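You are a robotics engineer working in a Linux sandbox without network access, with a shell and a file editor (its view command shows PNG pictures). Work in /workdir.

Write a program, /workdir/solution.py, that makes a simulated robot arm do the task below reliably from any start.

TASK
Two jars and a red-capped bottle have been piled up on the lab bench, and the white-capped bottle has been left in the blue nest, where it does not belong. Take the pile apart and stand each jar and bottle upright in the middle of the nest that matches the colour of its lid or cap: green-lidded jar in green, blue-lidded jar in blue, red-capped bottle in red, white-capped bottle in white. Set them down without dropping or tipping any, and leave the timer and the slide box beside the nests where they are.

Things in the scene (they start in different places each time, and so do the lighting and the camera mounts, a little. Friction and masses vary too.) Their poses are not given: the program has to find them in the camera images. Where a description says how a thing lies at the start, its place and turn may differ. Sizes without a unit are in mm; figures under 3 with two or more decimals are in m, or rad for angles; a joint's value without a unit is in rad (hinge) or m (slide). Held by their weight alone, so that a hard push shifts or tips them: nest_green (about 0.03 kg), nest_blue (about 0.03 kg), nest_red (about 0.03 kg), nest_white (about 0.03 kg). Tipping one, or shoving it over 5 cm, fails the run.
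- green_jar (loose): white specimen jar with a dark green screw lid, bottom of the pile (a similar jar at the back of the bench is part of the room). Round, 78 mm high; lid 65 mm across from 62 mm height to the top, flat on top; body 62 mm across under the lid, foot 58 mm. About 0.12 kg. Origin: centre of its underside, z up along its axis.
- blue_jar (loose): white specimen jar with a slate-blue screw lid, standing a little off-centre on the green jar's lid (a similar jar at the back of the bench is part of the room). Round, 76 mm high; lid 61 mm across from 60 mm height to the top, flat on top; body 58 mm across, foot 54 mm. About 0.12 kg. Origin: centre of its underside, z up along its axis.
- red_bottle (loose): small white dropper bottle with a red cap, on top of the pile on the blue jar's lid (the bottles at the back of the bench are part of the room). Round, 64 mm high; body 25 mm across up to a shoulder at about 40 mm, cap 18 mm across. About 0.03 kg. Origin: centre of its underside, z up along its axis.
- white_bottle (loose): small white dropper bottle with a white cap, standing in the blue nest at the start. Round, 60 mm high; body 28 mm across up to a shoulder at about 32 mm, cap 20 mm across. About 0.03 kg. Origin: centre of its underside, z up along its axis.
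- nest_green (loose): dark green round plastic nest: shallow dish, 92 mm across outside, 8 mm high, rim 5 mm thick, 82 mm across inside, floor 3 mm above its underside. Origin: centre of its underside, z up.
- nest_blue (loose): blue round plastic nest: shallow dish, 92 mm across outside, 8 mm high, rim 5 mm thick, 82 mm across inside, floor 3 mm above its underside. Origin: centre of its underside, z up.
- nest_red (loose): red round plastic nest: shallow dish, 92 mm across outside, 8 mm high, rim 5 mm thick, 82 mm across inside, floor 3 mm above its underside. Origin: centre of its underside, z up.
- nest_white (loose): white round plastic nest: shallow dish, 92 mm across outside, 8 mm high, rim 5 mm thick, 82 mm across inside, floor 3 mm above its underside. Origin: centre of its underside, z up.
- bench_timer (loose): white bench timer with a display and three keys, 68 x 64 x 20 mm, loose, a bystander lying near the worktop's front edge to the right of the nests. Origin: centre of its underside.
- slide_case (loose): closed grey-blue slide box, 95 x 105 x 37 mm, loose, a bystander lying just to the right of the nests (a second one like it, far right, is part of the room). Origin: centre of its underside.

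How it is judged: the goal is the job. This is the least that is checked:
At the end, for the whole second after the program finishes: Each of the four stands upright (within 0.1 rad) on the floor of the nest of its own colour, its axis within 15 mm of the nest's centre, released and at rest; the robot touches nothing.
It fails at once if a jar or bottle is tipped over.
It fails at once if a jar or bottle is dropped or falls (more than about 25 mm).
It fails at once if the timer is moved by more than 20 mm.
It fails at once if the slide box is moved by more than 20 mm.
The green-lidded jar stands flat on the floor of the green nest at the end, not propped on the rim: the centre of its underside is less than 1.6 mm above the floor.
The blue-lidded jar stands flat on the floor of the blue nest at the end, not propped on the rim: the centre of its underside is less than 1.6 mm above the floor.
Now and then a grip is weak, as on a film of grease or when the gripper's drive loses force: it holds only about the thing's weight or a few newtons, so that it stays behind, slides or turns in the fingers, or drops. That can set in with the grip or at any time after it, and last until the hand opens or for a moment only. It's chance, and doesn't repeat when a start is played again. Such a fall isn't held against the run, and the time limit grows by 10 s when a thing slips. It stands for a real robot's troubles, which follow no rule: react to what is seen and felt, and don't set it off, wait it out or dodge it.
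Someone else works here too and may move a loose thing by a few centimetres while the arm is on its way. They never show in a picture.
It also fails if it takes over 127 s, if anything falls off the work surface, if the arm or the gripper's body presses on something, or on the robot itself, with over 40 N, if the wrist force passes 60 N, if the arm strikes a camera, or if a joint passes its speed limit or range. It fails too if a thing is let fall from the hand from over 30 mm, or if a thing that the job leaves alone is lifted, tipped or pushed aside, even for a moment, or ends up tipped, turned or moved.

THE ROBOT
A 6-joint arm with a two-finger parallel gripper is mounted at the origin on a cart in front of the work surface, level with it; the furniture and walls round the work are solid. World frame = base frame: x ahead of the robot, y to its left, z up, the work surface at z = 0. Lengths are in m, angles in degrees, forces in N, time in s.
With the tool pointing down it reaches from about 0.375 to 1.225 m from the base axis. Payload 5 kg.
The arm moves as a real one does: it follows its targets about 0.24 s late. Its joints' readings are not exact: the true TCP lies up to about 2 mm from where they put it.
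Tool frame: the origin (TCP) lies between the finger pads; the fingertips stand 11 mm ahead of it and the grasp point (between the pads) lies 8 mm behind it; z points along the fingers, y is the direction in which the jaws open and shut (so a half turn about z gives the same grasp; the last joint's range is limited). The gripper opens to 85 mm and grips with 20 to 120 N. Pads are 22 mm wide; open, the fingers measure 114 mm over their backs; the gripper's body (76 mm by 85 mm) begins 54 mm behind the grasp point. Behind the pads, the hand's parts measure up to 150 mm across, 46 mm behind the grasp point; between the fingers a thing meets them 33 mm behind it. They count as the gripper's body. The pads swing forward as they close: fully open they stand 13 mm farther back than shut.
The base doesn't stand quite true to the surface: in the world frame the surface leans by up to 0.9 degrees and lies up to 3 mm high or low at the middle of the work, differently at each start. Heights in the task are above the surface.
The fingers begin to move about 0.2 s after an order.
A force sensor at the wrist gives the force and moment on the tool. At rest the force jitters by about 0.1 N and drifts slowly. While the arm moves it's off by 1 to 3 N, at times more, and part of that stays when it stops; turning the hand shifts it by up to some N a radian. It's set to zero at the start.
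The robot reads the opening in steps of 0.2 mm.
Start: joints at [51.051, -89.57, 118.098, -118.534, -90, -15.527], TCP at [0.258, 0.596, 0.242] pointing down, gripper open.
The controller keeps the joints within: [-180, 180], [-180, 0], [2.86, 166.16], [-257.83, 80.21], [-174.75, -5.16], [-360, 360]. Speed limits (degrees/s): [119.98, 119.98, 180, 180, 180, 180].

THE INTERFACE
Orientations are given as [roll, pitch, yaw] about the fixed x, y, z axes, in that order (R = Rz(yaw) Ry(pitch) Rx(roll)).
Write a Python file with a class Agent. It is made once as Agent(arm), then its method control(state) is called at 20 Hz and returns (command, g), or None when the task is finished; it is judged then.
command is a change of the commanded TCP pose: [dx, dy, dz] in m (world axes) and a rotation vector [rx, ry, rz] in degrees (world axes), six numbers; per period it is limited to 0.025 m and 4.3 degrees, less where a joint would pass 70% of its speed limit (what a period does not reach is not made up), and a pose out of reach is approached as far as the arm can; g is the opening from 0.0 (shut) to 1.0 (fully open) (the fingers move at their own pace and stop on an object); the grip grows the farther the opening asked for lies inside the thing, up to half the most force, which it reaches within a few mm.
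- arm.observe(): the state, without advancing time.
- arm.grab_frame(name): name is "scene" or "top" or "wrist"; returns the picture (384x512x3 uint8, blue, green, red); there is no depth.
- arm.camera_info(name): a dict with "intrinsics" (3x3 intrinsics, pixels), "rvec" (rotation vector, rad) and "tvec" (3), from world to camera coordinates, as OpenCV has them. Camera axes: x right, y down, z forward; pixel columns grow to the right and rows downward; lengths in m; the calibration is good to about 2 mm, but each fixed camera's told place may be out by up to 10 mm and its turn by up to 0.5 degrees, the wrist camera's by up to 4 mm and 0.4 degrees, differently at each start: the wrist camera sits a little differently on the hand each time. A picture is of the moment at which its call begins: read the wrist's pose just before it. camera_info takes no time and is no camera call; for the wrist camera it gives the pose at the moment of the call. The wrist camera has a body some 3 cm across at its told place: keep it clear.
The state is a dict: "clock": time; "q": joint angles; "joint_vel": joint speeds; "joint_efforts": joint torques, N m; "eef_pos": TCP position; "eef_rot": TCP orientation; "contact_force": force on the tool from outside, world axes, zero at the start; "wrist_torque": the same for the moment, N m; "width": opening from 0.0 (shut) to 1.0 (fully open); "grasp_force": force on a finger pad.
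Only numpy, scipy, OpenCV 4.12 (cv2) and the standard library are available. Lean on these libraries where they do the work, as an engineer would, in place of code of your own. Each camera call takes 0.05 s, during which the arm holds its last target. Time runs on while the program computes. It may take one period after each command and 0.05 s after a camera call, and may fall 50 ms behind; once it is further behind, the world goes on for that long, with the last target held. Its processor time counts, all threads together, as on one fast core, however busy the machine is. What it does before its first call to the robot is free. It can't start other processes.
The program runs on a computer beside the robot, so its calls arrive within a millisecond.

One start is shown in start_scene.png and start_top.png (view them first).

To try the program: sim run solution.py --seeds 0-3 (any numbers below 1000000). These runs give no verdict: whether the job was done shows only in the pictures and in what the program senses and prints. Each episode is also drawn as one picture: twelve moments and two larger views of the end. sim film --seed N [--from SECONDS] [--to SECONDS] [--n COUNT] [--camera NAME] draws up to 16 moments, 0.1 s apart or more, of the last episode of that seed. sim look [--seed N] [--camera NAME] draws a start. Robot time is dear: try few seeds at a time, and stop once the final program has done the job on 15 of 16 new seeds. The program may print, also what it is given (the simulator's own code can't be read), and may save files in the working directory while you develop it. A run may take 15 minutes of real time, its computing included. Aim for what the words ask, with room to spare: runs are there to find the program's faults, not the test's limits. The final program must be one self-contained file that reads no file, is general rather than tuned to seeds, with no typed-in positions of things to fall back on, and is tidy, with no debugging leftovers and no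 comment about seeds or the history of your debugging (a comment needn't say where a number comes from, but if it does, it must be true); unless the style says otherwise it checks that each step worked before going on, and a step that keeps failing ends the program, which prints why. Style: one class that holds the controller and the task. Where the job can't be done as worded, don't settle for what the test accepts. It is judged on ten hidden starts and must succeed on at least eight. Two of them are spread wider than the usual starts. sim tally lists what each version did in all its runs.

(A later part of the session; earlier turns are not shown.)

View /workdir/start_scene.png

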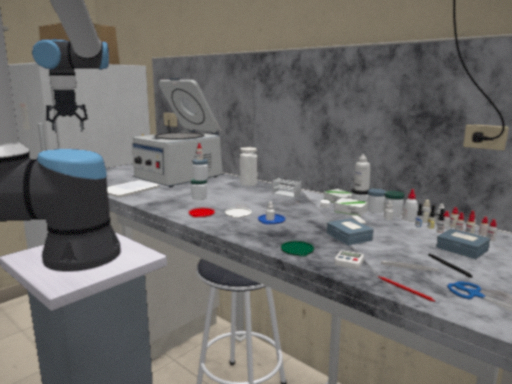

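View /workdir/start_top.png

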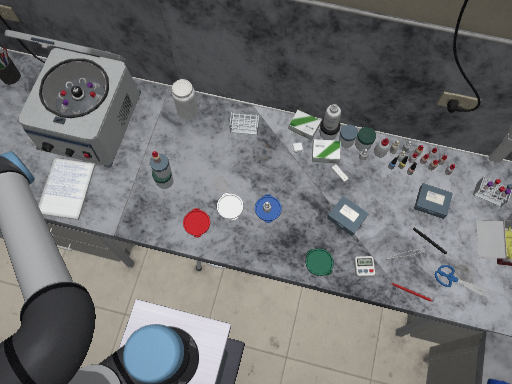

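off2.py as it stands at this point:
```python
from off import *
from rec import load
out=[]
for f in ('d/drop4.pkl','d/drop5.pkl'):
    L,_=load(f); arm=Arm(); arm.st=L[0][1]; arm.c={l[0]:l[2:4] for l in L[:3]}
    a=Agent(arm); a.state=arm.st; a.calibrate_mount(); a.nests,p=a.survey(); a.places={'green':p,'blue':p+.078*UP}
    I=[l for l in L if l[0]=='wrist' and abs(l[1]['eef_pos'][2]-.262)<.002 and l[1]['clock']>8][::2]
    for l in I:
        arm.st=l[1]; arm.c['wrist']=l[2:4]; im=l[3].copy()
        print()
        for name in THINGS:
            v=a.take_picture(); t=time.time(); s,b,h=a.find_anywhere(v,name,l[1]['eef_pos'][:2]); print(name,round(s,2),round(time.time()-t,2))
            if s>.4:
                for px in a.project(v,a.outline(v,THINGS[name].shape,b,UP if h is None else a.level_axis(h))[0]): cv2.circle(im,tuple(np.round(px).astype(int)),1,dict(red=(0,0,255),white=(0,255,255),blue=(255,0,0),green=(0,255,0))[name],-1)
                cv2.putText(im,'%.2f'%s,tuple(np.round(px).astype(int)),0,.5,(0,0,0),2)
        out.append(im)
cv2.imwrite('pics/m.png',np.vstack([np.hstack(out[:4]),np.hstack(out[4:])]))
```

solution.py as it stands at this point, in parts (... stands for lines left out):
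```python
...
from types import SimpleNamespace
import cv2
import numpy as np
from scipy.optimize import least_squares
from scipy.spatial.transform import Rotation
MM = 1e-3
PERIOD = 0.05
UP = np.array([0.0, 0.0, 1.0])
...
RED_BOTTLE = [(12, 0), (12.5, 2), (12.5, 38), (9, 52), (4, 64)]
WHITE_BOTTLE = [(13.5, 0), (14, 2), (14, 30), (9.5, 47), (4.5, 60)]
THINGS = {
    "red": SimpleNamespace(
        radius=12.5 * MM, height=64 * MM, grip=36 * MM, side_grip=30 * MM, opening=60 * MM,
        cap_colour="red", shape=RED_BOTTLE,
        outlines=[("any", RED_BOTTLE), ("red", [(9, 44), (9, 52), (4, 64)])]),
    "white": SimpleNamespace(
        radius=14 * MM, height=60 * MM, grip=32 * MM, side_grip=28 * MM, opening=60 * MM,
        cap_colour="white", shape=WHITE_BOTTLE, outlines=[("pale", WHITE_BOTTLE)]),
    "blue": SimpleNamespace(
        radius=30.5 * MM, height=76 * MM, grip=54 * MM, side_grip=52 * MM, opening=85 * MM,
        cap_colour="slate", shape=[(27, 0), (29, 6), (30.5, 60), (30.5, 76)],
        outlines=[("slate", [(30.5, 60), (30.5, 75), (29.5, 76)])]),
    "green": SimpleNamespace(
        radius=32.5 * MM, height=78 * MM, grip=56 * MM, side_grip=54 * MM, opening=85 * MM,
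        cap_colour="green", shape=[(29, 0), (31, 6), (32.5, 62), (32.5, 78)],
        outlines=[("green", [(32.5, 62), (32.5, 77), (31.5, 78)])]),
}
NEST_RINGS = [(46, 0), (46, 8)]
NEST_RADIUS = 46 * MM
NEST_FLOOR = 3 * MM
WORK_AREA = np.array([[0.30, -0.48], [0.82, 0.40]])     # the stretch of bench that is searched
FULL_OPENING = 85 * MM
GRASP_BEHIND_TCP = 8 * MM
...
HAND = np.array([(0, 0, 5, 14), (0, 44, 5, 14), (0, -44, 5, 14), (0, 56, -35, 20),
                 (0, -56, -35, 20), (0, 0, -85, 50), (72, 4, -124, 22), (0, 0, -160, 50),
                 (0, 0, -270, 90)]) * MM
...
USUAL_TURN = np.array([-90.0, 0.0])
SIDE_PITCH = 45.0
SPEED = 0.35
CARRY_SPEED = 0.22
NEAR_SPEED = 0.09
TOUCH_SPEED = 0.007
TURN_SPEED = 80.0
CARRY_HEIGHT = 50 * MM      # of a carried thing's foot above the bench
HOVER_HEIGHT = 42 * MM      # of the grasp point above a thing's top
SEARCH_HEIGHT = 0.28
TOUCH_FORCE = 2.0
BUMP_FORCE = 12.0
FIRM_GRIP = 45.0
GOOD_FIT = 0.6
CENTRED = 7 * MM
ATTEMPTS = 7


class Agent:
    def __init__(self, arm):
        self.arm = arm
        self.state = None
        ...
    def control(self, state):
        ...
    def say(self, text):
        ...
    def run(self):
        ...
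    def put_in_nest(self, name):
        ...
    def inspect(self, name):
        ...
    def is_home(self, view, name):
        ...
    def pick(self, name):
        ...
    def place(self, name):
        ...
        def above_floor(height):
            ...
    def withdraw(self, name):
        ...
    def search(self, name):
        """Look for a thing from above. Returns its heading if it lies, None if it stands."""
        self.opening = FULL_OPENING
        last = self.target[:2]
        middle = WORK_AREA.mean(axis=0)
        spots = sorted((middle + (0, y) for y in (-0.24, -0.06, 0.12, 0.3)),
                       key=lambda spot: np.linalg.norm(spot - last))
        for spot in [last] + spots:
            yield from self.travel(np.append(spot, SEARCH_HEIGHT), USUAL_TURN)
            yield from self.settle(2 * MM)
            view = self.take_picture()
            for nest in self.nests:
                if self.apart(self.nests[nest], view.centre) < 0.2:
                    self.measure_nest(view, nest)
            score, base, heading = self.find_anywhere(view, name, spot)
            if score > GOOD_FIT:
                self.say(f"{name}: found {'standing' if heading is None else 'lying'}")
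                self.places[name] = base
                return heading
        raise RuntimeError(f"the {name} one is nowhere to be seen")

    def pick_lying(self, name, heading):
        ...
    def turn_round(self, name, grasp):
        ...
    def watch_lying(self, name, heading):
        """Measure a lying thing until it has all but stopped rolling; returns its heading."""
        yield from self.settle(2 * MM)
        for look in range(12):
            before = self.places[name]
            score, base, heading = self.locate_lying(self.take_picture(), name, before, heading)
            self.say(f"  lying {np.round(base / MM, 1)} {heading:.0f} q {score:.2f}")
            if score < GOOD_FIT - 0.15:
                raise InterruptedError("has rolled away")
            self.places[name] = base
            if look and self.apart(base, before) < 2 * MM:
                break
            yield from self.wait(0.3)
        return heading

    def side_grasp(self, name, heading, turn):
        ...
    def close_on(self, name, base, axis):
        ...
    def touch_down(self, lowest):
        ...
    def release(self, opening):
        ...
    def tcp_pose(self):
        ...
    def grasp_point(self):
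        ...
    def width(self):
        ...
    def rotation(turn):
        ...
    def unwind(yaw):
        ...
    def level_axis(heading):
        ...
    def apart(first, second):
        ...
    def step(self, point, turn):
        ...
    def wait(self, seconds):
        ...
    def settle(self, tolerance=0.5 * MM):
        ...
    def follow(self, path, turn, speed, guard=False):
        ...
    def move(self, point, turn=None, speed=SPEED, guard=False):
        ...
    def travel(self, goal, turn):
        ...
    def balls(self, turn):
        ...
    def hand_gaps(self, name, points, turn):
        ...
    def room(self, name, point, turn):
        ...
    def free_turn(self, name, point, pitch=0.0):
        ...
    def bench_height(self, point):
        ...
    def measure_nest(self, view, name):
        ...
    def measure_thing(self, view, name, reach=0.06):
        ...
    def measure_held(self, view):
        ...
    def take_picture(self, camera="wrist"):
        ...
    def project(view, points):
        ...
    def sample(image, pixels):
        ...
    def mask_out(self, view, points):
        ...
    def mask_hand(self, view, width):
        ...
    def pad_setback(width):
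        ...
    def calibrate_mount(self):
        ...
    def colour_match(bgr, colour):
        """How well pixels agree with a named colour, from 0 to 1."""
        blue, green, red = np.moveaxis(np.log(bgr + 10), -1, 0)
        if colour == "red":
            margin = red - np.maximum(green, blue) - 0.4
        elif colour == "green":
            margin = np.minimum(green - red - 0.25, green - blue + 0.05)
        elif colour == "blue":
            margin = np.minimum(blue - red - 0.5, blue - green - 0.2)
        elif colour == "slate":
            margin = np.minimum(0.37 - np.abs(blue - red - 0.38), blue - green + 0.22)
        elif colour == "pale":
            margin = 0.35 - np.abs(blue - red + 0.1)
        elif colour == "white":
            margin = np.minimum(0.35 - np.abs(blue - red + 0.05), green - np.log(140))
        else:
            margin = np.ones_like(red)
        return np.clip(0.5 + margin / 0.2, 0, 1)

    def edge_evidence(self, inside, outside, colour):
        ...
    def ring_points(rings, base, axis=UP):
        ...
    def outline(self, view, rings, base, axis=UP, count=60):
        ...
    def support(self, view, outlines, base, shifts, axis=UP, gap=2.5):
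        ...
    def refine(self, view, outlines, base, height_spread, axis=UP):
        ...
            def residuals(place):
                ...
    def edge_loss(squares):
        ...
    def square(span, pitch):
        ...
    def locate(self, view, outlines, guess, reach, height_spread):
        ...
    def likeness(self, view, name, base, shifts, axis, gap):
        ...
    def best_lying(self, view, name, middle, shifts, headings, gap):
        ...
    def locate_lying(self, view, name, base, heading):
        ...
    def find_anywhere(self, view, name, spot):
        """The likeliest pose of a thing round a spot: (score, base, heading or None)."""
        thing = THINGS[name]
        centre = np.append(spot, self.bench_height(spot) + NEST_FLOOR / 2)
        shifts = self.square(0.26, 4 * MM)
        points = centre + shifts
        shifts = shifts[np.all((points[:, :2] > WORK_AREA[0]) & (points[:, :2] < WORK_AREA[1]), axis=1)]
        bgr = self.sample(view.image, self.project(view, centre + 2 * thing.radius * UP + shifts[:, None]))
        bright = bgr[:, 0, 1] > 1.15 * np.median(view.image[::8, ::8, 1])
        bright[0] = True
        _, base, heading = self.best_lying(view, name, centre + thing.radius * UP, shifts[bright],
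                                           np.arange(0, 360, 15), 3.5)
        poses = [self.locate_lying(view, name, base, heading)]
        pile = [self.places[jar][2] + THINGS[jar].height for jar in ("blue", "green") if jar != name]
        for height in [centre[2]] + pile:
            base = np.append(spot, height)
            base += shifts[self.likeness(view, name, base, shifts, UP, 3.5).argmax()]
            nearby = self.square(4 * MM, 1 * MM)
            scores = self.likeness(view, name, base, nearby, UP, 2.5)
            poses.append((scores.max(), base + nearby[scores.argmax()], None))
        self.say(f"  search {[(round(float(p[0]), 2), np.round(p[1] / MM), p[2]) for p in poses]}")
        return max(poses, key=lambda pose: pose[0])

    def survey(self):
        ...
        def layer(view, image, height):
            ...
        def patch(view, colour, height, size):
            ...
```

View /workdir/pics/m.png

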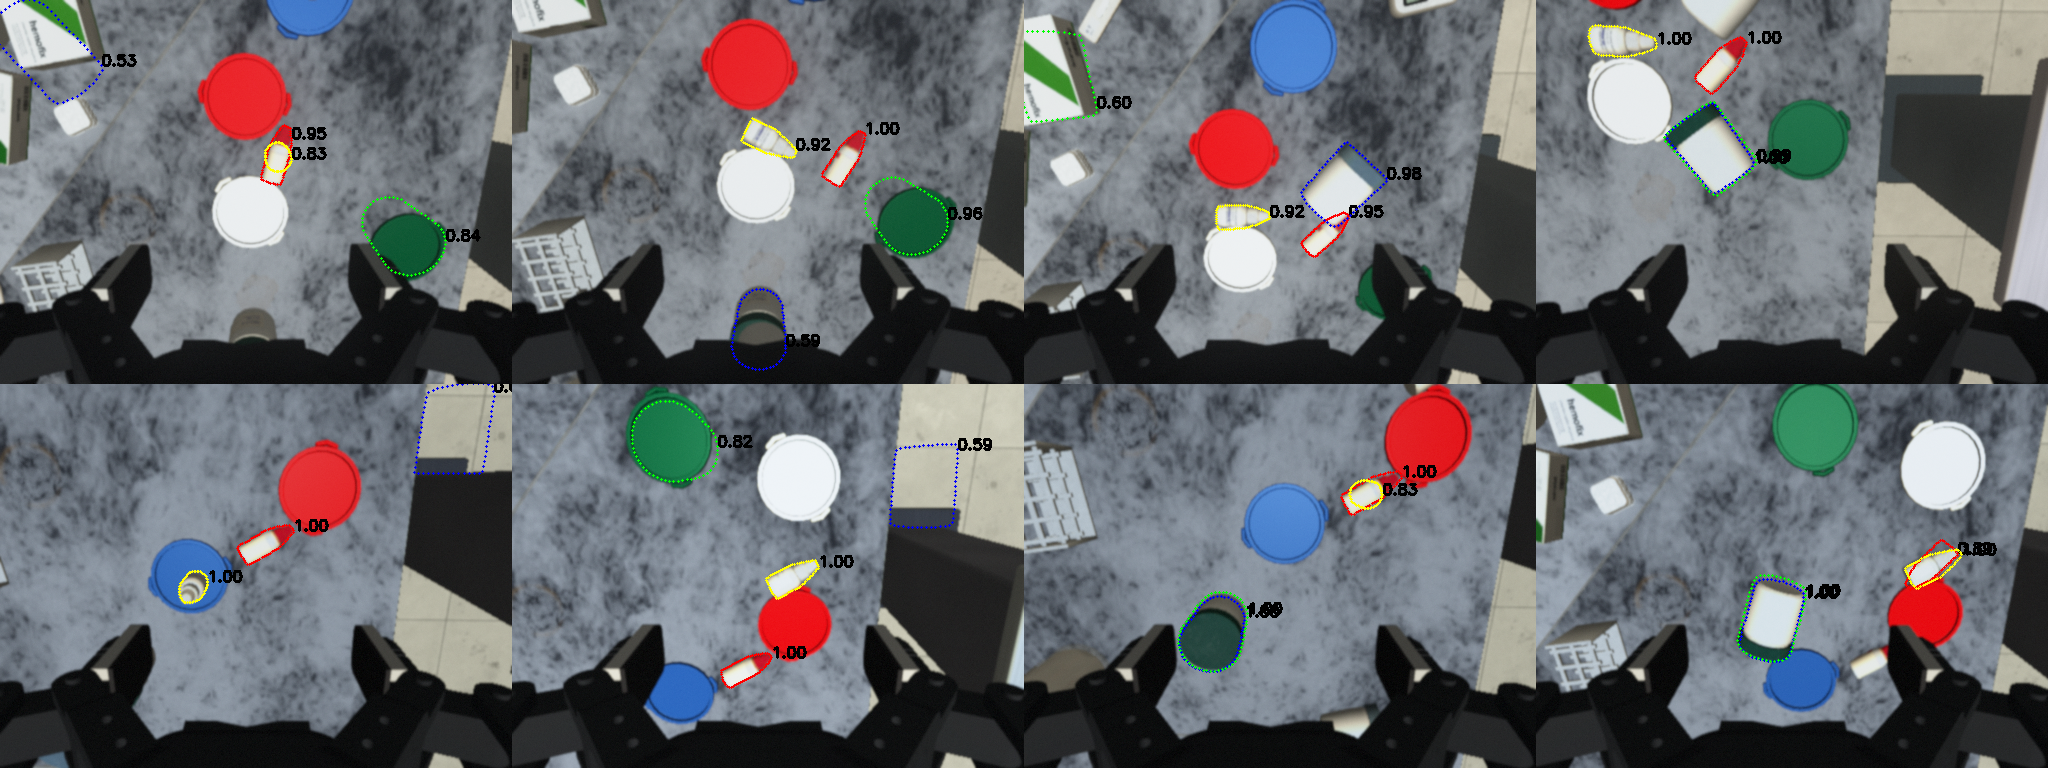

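```bash
cd /workdir; python3 - <<'E'
s=open('solution.py').read()
def R(a,b):
    global s
    assert a in s,a
    s=s.replace(a,b)
R("blue - green + 0.22)","0.45 + blue + red - 2 * green)")
a=s.index("        pile = [self.places[jar][2]"); b=s.index('        self.say(f"  search')
s=s[:a]+'''        lids = [(self.places[jar] + THINGS[jar].height * UP, self.square(30 * MM, 3 * MM))
                for jar in ("blue", "green") if jar != name]
        for base, spread in [(centre, shifts)] + lids:
            base = base + spread[self.likeness(view, name, base, spread, UP, 3.5).argmax()]
            spread = self.square(4 * MM, 0.5 * MM)
            scores = self.likeness(view, name, base, spread, UP, 1.5)
            # A standing thing's outline is the shorter one, and matches by chance more easily.
            poses.append((scores.max() - 0.05, base + spread[scores.argmax()], None))
'''+s[b:]
R("            if score > GOOD_FIT:\n                self.say(f\"{name}: found","            if score > SURE_FIT:\n                self.say(f\"{name}: found")
R("GOOD_FIT = 0.6\n","GOOD_FIT = 0.6\nSURE_FIT = 0.8\n")
R("score < GOOD_FIT - 0.15","score < GOOD_FIT")
R('''            score, base, heading = self.find_anywhere(''','''            for other in self.places.keys() - {name}:
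                self.mask_out(view, self.ring_points(THINGS[other].shape, self.places[other]))
            score, base, heading = self.find_anywhere(''')
R("np.arange(0, 360, 15), 3.5)","np.arange(0.0, 360, 15), 3.5)")
open('solution.py','w').write(s)
E
python3 off2.py | sed 's/array//g; s/np.float64//g' | grep -v -E "^(red|white|blue|green)"
```

```bash
cd /workdir; cat > inject.txt <<'E'
_B2=Agent
class Agent(_B2):
    done=()
    def travel(s,goal,turn):
        p0=s.target.copy(); D=s.apart(goal,p0); nm=s.held and s.held.name
        go=nm in DROP and nm not in s.done and D>.08
        gen=super().travel(goal,turn); k=0
        for c in gen:
            yield c
            if go and s.apart(s.target,p0)>FRAC*D:
                s.held=None; s.opening=THINGS[nm].opening; k+=1
                if k>8:
                    s.done+=(nm,); raise InterruptedError("INJECTED DROP")
E
inj(){ cat solution.py recorder.txt inject.txt > dev.py; echo "DROP=$1; FRAC=$2" >> dev.py; }; inj "('red','blue')" .5;  sim run dev.py --seeds 4 | sed 's/array//g; s/np.float64//g'
```

```text

   0.0 s    search [(0.95, ([ 585., -156.,   14.]), (255.0)), (0.75, ([ 575., -211.,    2.]), None), (-0.05, ([550.,  10., 154.]), None), (-0.05, ([550.,  10.,  78.]), None)]
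   0.0 s    search [(0.76, ([ 576., -196.,   15.]), (74.0)), (0.61, ([ 578., -183.,    2.]), None), (-0.05, ([550.,  10., 154.]), None), (-0.05, ([550.,  10.,  78.]), None)]
   0.0 s    search [(0.53, ([ 833., -322.,   32.]), (130.0)), (0.21, ([ 509., -292.,    2.]), None), (-0.05, ([550.,  10.,  78.]), None)]
   0.0 s    search [(0.61, ([ 825., -304.,   34.]), (195.0)), (0.76, ([ 443., -101.,    2.]), None), (-0.05, ([550.,  10., 154.]), None)]

   0.0 s    search [(1.0, ([ 522., -123.,   14.]), (240.0)), (0.63, ([ 650., -250.,    2.]), None), (-0.05, ([550.,  10., 154.]), None), (-0.05, ([550.,  10.,  78.]), None)]
   0.0 s    search [(0.92, ([ 619., -182.,   15.]), (153.0)), (0.65, ([ 607., -180.,    2.]), None), (-0.05, ([550.,  10., 154.]), None), (-0.05, ([550.,  10.,  78.]), None)]
   0.0 s    search [(0.56, ([781., -46.,  32.]), (-2.0)), (0.32, ([603.,  55.,   2.]), None), (0.12, ([586.,  28.,  78.]), None)]
   0.0 s    search [(0.52, ([359., -46.,  34.]), (327.0)), (0.87, ([445., -91.,   2.]), None), (-0.05, ([550.,  10., 154.]), None)]

   0.0 s    search [(0.95, ([ 528., -126.,   14.]), (225.0)), (0.59, ([ 573., -246.,    2.]), None), (-0.05, ([550.,  10., 154.]), None), (-0.05, ([550.,  10.,  78.]), None)]
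   0.0 s    search [(0.92, ([ 636., -168.,   15.]), (183.0)), (0.47, ([ 784., -322.,    2.]), None), (-0.05, ([550.,  10., 154.]), None), (-0.05, ([550.,  10.,  78.]), None)]
   0.0 s    search [(0.98, ([ 518., -184.,   31.]), (228.0)), (0.25, ([ 474., -265.,    2.]), None), (-0.05, ([550.,  10.,  78.]), None)]
   0.0 s    search [(0.6, ([ 787., -286.,   34.]), (275.0)), (0.06, ([448., -81.,   2.]), None), (-0.05, ([550.,  10., 154.]), None)]

   0.0 s    search [(1.0, ([ 528., -128.,   13.]), (225.0)), (0.59, ([ 484., -160.,    2.]), None), (-0.05, ([550.,  10., 154.]), None), (-0.05, ([550.,  10.,  78.]), None)]
   0.0 s    search [(1.0, ([ 635., -173.,   15.]), (177.0)), (0.55, ([ 506., -146.,    2.]), None), (-0.05, ([550.,  10., 154.]), None), (0.05, ([565.,  14.,  78.]), None)]
   0.0 s    search [(0.7, ([533., -80.,  32.]), (124.0)), (0.2, ([ 472., -116.,    2.]), None), (-0.0, ([595.,  16.,  78.]), None)]
   0.0 s    search [(0.99, ([495., -29.,  33.]), (306.0)), (0.56, ([412., -81.,   2.]), None), (-0.05, ([550.,  10., 154.]), None)]

   0.0 s    search [(1.0, ([522., -16.,  13.]), (210.0)), (0.68, ([480., -49.,   2.]), None), (-0.05, ([634.,  74., 154.]), None), (-0.05, ([634.,  74.,  78.]), None)]
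   0.0 s    search [(0.76, ([576.,   9.,  15.]), (63.0)), (0.95, ([581.,  20.,   2.]), None), (-0.05, ([634.,  74., 154.]), None), (-0.05, ([634.,  74.,  78.]), None)]
   0.0 s    search [(0.64, ([ 312., -182.,   32.]), (90.0)), (0.27, ([ 722., -101.,    2.]), None), (-0.05, ([634.,  74.,  78.]), None)]
   0.0 s    search [(0.07, ([595.,  32.,  34.]), (67.0)), (-0.05, ([524., 210.,   2.]), None), (-0.05, ([634.,  74., 154.]), None)]

   0.0 s    search [(1.0, ([524., -16.,  13.]), (210.0)), (0.68, ([479., -65.,   2.]), None), (-0.05, ([634.,  74., 154.]), None), (-0.05, ([634.,  74.,  78.]), None)]
   0.0 s    search [(1.0, ([ 466., -139.,   15.]), (210.0)), (0.57, ([ 457., -150.,    2.]), None), (-0.05, ([634.,  74., 154.]), None), (-0.05, ([634.,  74.,  78.]), None)]
   0.0 s    search [(0.59, ([ 312., -293.,   32.]), (93.0)), (0.32, ([476., -23.,   2.]), None), (-0.05, ([634.,  74.,  78.]), None)]
   0.0 s    search [(0.29, ([ 662., -286.,   34.]), (195.0)), (0.76, ([ 555., -297.,    2.]), None), (-0.05, ([634.,  74., 154.]), None)]

   0.0 s    search [(1.0, ([520., -17.,  13.]), (210.0)), (0.64, ([ 449., -118.,    2.]), None), (-0.05, ([634.,  74., 154.]), None), (-0.05, ([634.,  74.,  78.]), None)]
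   0.0 s    search [(0.65, ([467., -38.,  15.]), (21.0)), (0.64, ([501., -29.,   2.]), None), (0.06, ([654., 110., 154.]), None), (0.06, ([637., 142.,  78.]), None)]
   0.0 s    search [(0.5, ([801., -62.,  32.]), (56.0)), (0.22, ([ 779., -103.,    2.]), None), (0.22, ([641., 140.,  78.]), None)]
   0.0 s    search [(0.35, ([607.,  43.,  34.]), (57.0)), (0.76, ([665., 118.,   2.]), None), (-0.05, ([634.,  74., 154.]), None)]

   0.0 s    search [(0.89, ([ 422., -174.,   14.]), (48.0)), (0.79, ([ 429., -123.,    2.]), None), (-0.05, ([634.,  74., 154.]), None), (-0.05, ([634.,  74.,  78.]), None)]
   0.0 s    search [(1.0, ([ 463., -137.,   15.]), (210.0)), (0.53, ([ 776., -301.,    2.]), None), (-0.05, ([634.,  74., 154.]), None), (-0.05, ([634.,  74.,  78.]), None)]
   0.0 s    search [(0.8, ([ 615., -126.,   31.]), (72.0)), (0.3, ([ 735., -121.,    2.]), None), (-0.05, ([634.,  74.,  78.]), None)]
   0.0 s    search [(1.0, ([ 614., -135.,   33.]), (75.0)), (0.59, ([ 580., -290.,    2.]), None), (-0.05, ([634.,  74., 154.]), None)]
```

```text
seed 4: ran (128.12 s, 1.62 s of it while the program computed)
  peaks (forces smoothed over 0.04 s; joint_speed as a share of its limit): {'wrist_N': 15.2, 'joint_speed': 0.47}
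  printed:
    /workdir/d/r55043.pkl
       3.4 s    thing blue [601.8  46.4  73.2] q 0.86 1.00
       3.4 s    thing red [600.4  47.6 149.2] q 1.00 1.00
       5.5 s    thing blue [600.7  47.6  73.3] q 0.79 1.00
       5.5 s    thing red [599.4  48.6 149.9] q 1.00 1.00
       7.8 s    inhand q 1.11 tilt 0 slide 0 w 22.5 F 59
       9.9 s  red: INJECTED DROP
      12.5 s    nest red [ 6.151e+02 -2.502e+02 -2.000e-01] q 0.99 1.00
      12.5 s    nest white [ 609.8 -113.2   -0.8] q 0.86 1.00
      12.5 s    nest blue [ 459. -433.    0.] q 0.00 0.00
      12.5 s    search [(1.0, ([ 517., -154.,   12.]), (285.0)), (0.61, ([ 538., -205.,    0.]), None), (-0.05, ([567.,  14., 149.]), None), (-0.05, ([567.,  14.,  73.]), None)]
      12.5 s  red: found lying
      17.2 s    lying [ 518.4 -155.7   11.1] 282 q 1.00
      17.6 s    lying [ 518.7 -158.2    9.7] 282 q 1.00
      17.9 s    lying [ 519.1 -157.1    8.4] 282 q 1.00
      19.5 s    lying [ 517.9 -150.6    8.1] 282 q 1.00
      19.9 s    lying [ 517.8 -150.6    8. ] 282 q 1.00
      29.3 s    inhand q 0.95 tilt 0 slide -3 w 21.8 F 59
      29.3 s    nest red [ 6.139e+02 -2.466e+02  6.000e-01] q 0.99 1.00
      30.3 s    inhand q 1.00 tilt 0 slide -3 w 21.8 F 59
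      30.3 s    nest red [ 613.9 -246.8    1.6] q 1.00 0.80
      35.5 s    thing red [ 616.4 -253.9    4.5] q 1.00 1.00
      35.5 s    nest red [ 6.146e+02 -2.492e+02  3.000e-01] q 0.95 1.00
      35.5 s  red: stands 5.0 mm from the middle of its nest
      36.7 s    nest blue [ 547.6 -356.4    1.4] q 0.98 1.00
      36.7 s    thing white [ 544.5 -357.6    4.5] q 1.00 1.00
      38.7 s    nest blue [ 547.5 -355.9    1.9] q 0.93 0.68
      38.7 s    thing white [ 544.1 -357.4    5.1] q 1.00 1.00
      40.5 s    inhand q 1.11 tilt 0 slide -2 w 25.2 F 59
      43.4 s    inhand q 1.10 tilt 0 slide -1 w 25.2 F 59
      43.4 s    nest white [ 6.086e+02 -1.135e+02  5.000e-01] q 0.96 0.68
      44.4 s    inhand q 1.09 tilt 0 slide -1 w 25.2 F 59
      44.4 s    nest white [ 608.5 -113.7    1.4] q 0.96 0.59
      48.0 s    thing white [ 608.5 -114.     4.4] q 0.91 1.00
      48.0 s    nest white [ 608.6 -113.8   -0. ] q 0.88 1.00
      48.0 s  white: stands 0.2 mm from the middle of its nest
      49.4 s    thing blue [600.6  44.2  77.2] q 0.99 1.00
      51.3 s    thing blue [600.3  44.   78.5] q 0.99 0.57
      53.1 s    inhand q 1.07 tilt 0 slide -1 w 57.7 F 64
      55.3 s  blue: INJECTED DROP
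      57.7 s    nest red [ 6.158e+02 -2.503e+02  1.000e-01] q 0.98 1.00
      57.7 s    nest white [ 610.7 -112.    -1.9] q 0.87 1.00
      57.7 s    nest blue [ 547.1 -358.3    2.1] q 0.96 0.43
      57.7 s    search [(0.96, ([ 552., -218.,   30.]), (243.0)), (0.29, ([ 503., -293.,    1.]), None), (-0.05, ([567.,  14.,  73.]), None)]
      57.7 s  blue: found lying
      62.0 s    lying [ 551.1 -221.5   27.7] 243 q 0.98
      62.4 s    lying [ 550.1 -221.1   25.5] 243 q 0.99
      64.1 s    lying [ 555.  -217.6   25.1] 240 q 0.98
      64.5 s    lying [ 553.5 -216.8   25.1] 243 q 0.97
      72.7 s    inhand q 0.91 tilt 0 slide 0 w 57.2 F 64
      72.7 s    nest blue [ 547.4 -354.4    1.5] q 0.98 0.80
      73.7 s    inhand q 0.90 tilt -5 slide -2 w 57.2 F 64
      73.7 s  blue: has slid -2 mm and turned -5 degrees in the hand
      73.7 s    nest blue [ 547.6 -354.3    2.2] q 0.95 0.74
      78.0 s    thing blue [ 547.6 -364.4    4.5] q 0.99 1.00
      78.0 s    nest blue [ 547.8 -356.1    2.6] q 1.00 0.57
      78.0 s  blue: stands 8.3 mm from the middle of its nest
      80.0 s    thing blue [ 547.3 -364.1    5.4] q 1.00 0.56
      81.8 s    inhand q 1.08 tilt 0 slide 0 w 57.7 F 64
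      82.7 s    inhand q 1.07 tilt 0 slide 0 w 57.7 F 64
      82.7 s    nest blue [ 547.6 -356.     2.3] q 1.00 0.62
      83.7 s    inhand q 1.08 tilt 0 slide 0 w 57.7 F 64
      83.7 s    nest blue [ 547.5 -356.1    2.7] q 1.00 0.58
      87.3 s    thing blue [ 547.5 -355.8    4.2] q 0.99 1.00
      87.3 s    nest blue [ 547.5 -356.1    2.2] q 1.00 0.61
      87.3 s  blue: stands 0.3 mm from the middle of its nest
      89.4 s    thing green [605.   49.2  -0. ] q 0.91 1.00
      91.3 s    thing green [604.6  48.9   1.5] q 0.82 0.53
      93.1 s    inhand q 0.87 tilt 10 slide -3 w 61.8 F 65
      93.1 s  green: has slid -3 mm and turned 10 degrees in the hand
      94.8 s  green: the grip is not sound, taking hold again
      96.5 s    thing green [ 6.055e+02  4.910e+01 -1.000e-01] q 0.91 1.00
      98.4 s    thing green [605.2  48.9   1.4] q 0.87 0.53
     100.2 s    inhand q 0.87 tilt 10 slide -4 w 61.8 F 65
     100.2 s  green: has slid -4 mm and turned 10 degrees in the hand
     101.9 s  green: the grip is not sound, taking hold again
     103.6 s    thing green [ 6.06e+02  4.90e+01 -1.00e-01] q 0.92 1.00
     105.5 s    thing green [605.6  48.8   1.5] q 0.83 0.53
     107.3 s    inhand q 0.87 tilt 10 slide -3 w 61.8 F 65
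     107.3 s  green: has slid -3 mm and turned 10 degrees in the hand
     109.0 s  green: the grip is not sound, taking hold again
     110.7 s    thing green [ 6.064e+02  4.900e+01 -1.000e-01] q 0.93 1.00
     112.6 s    thing green [606.1  48.8   1.4] q 0.79 0.53
     114.5 s    inhand q 0.88 tilt 0 slide -3 w 61.8 F 65
     117.0 s    inhand q 1.08 tilt 0 slide -1 w 61.8 F 65
     117.0 s    nest green [ 4.143e+02 -6.700e+01  4.000e-01] q 0.97 0.60
     118.0 s    inhand q 1.08 tilt 0 slide 0 w 61.8 F 65
     118.0 s    nest green [414.1 -66.8   0.6] q 0.98 0.58
     121.2 s    thing green [414.3 -67.2   4.5] q 1.00 1.00
     121.2 s    nest green [ 4.143e+02 -6.670e+01  2.000e-01] q 0.98 0.58
     121.2 s  green: stands 0.4 mm from the middle of its nest
     121.2 s  checking the earlier ones again
     123.1 s    thing blue [ 547.5 -356.     4.3] q 0.99 1.00
     123.1 s    nest blue [ 547.6 -356.2    2.2] q 1.00 0.61
     123.1 s  blue: stands 0.3 mm from the middle of its nest
     124.6 s    thing white [ 608.7 -113.8    4.4] q 0.90 1.00
     124.6 s    nest white [ 6.087e+02 -1.135e+02 -4.000e-01] q 0.88 1.00
     124.6 s  white: stands 0.3 mm from the middle of its nest
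     125.9 s    thing red [ 616.4 -254.     4.5] q 1.00 1.00
     125.9 s    nest red [ 6.149e+02 -2.494e+02  2.000e-01] q 0.94 1.00
     125.9 s  red: stands 4.9 mm from the middle of its nest
     126.8 s  all four stand in their nests
seed 4 drawn, picture: /workdir/pics/film_25_4.png
1 run
```

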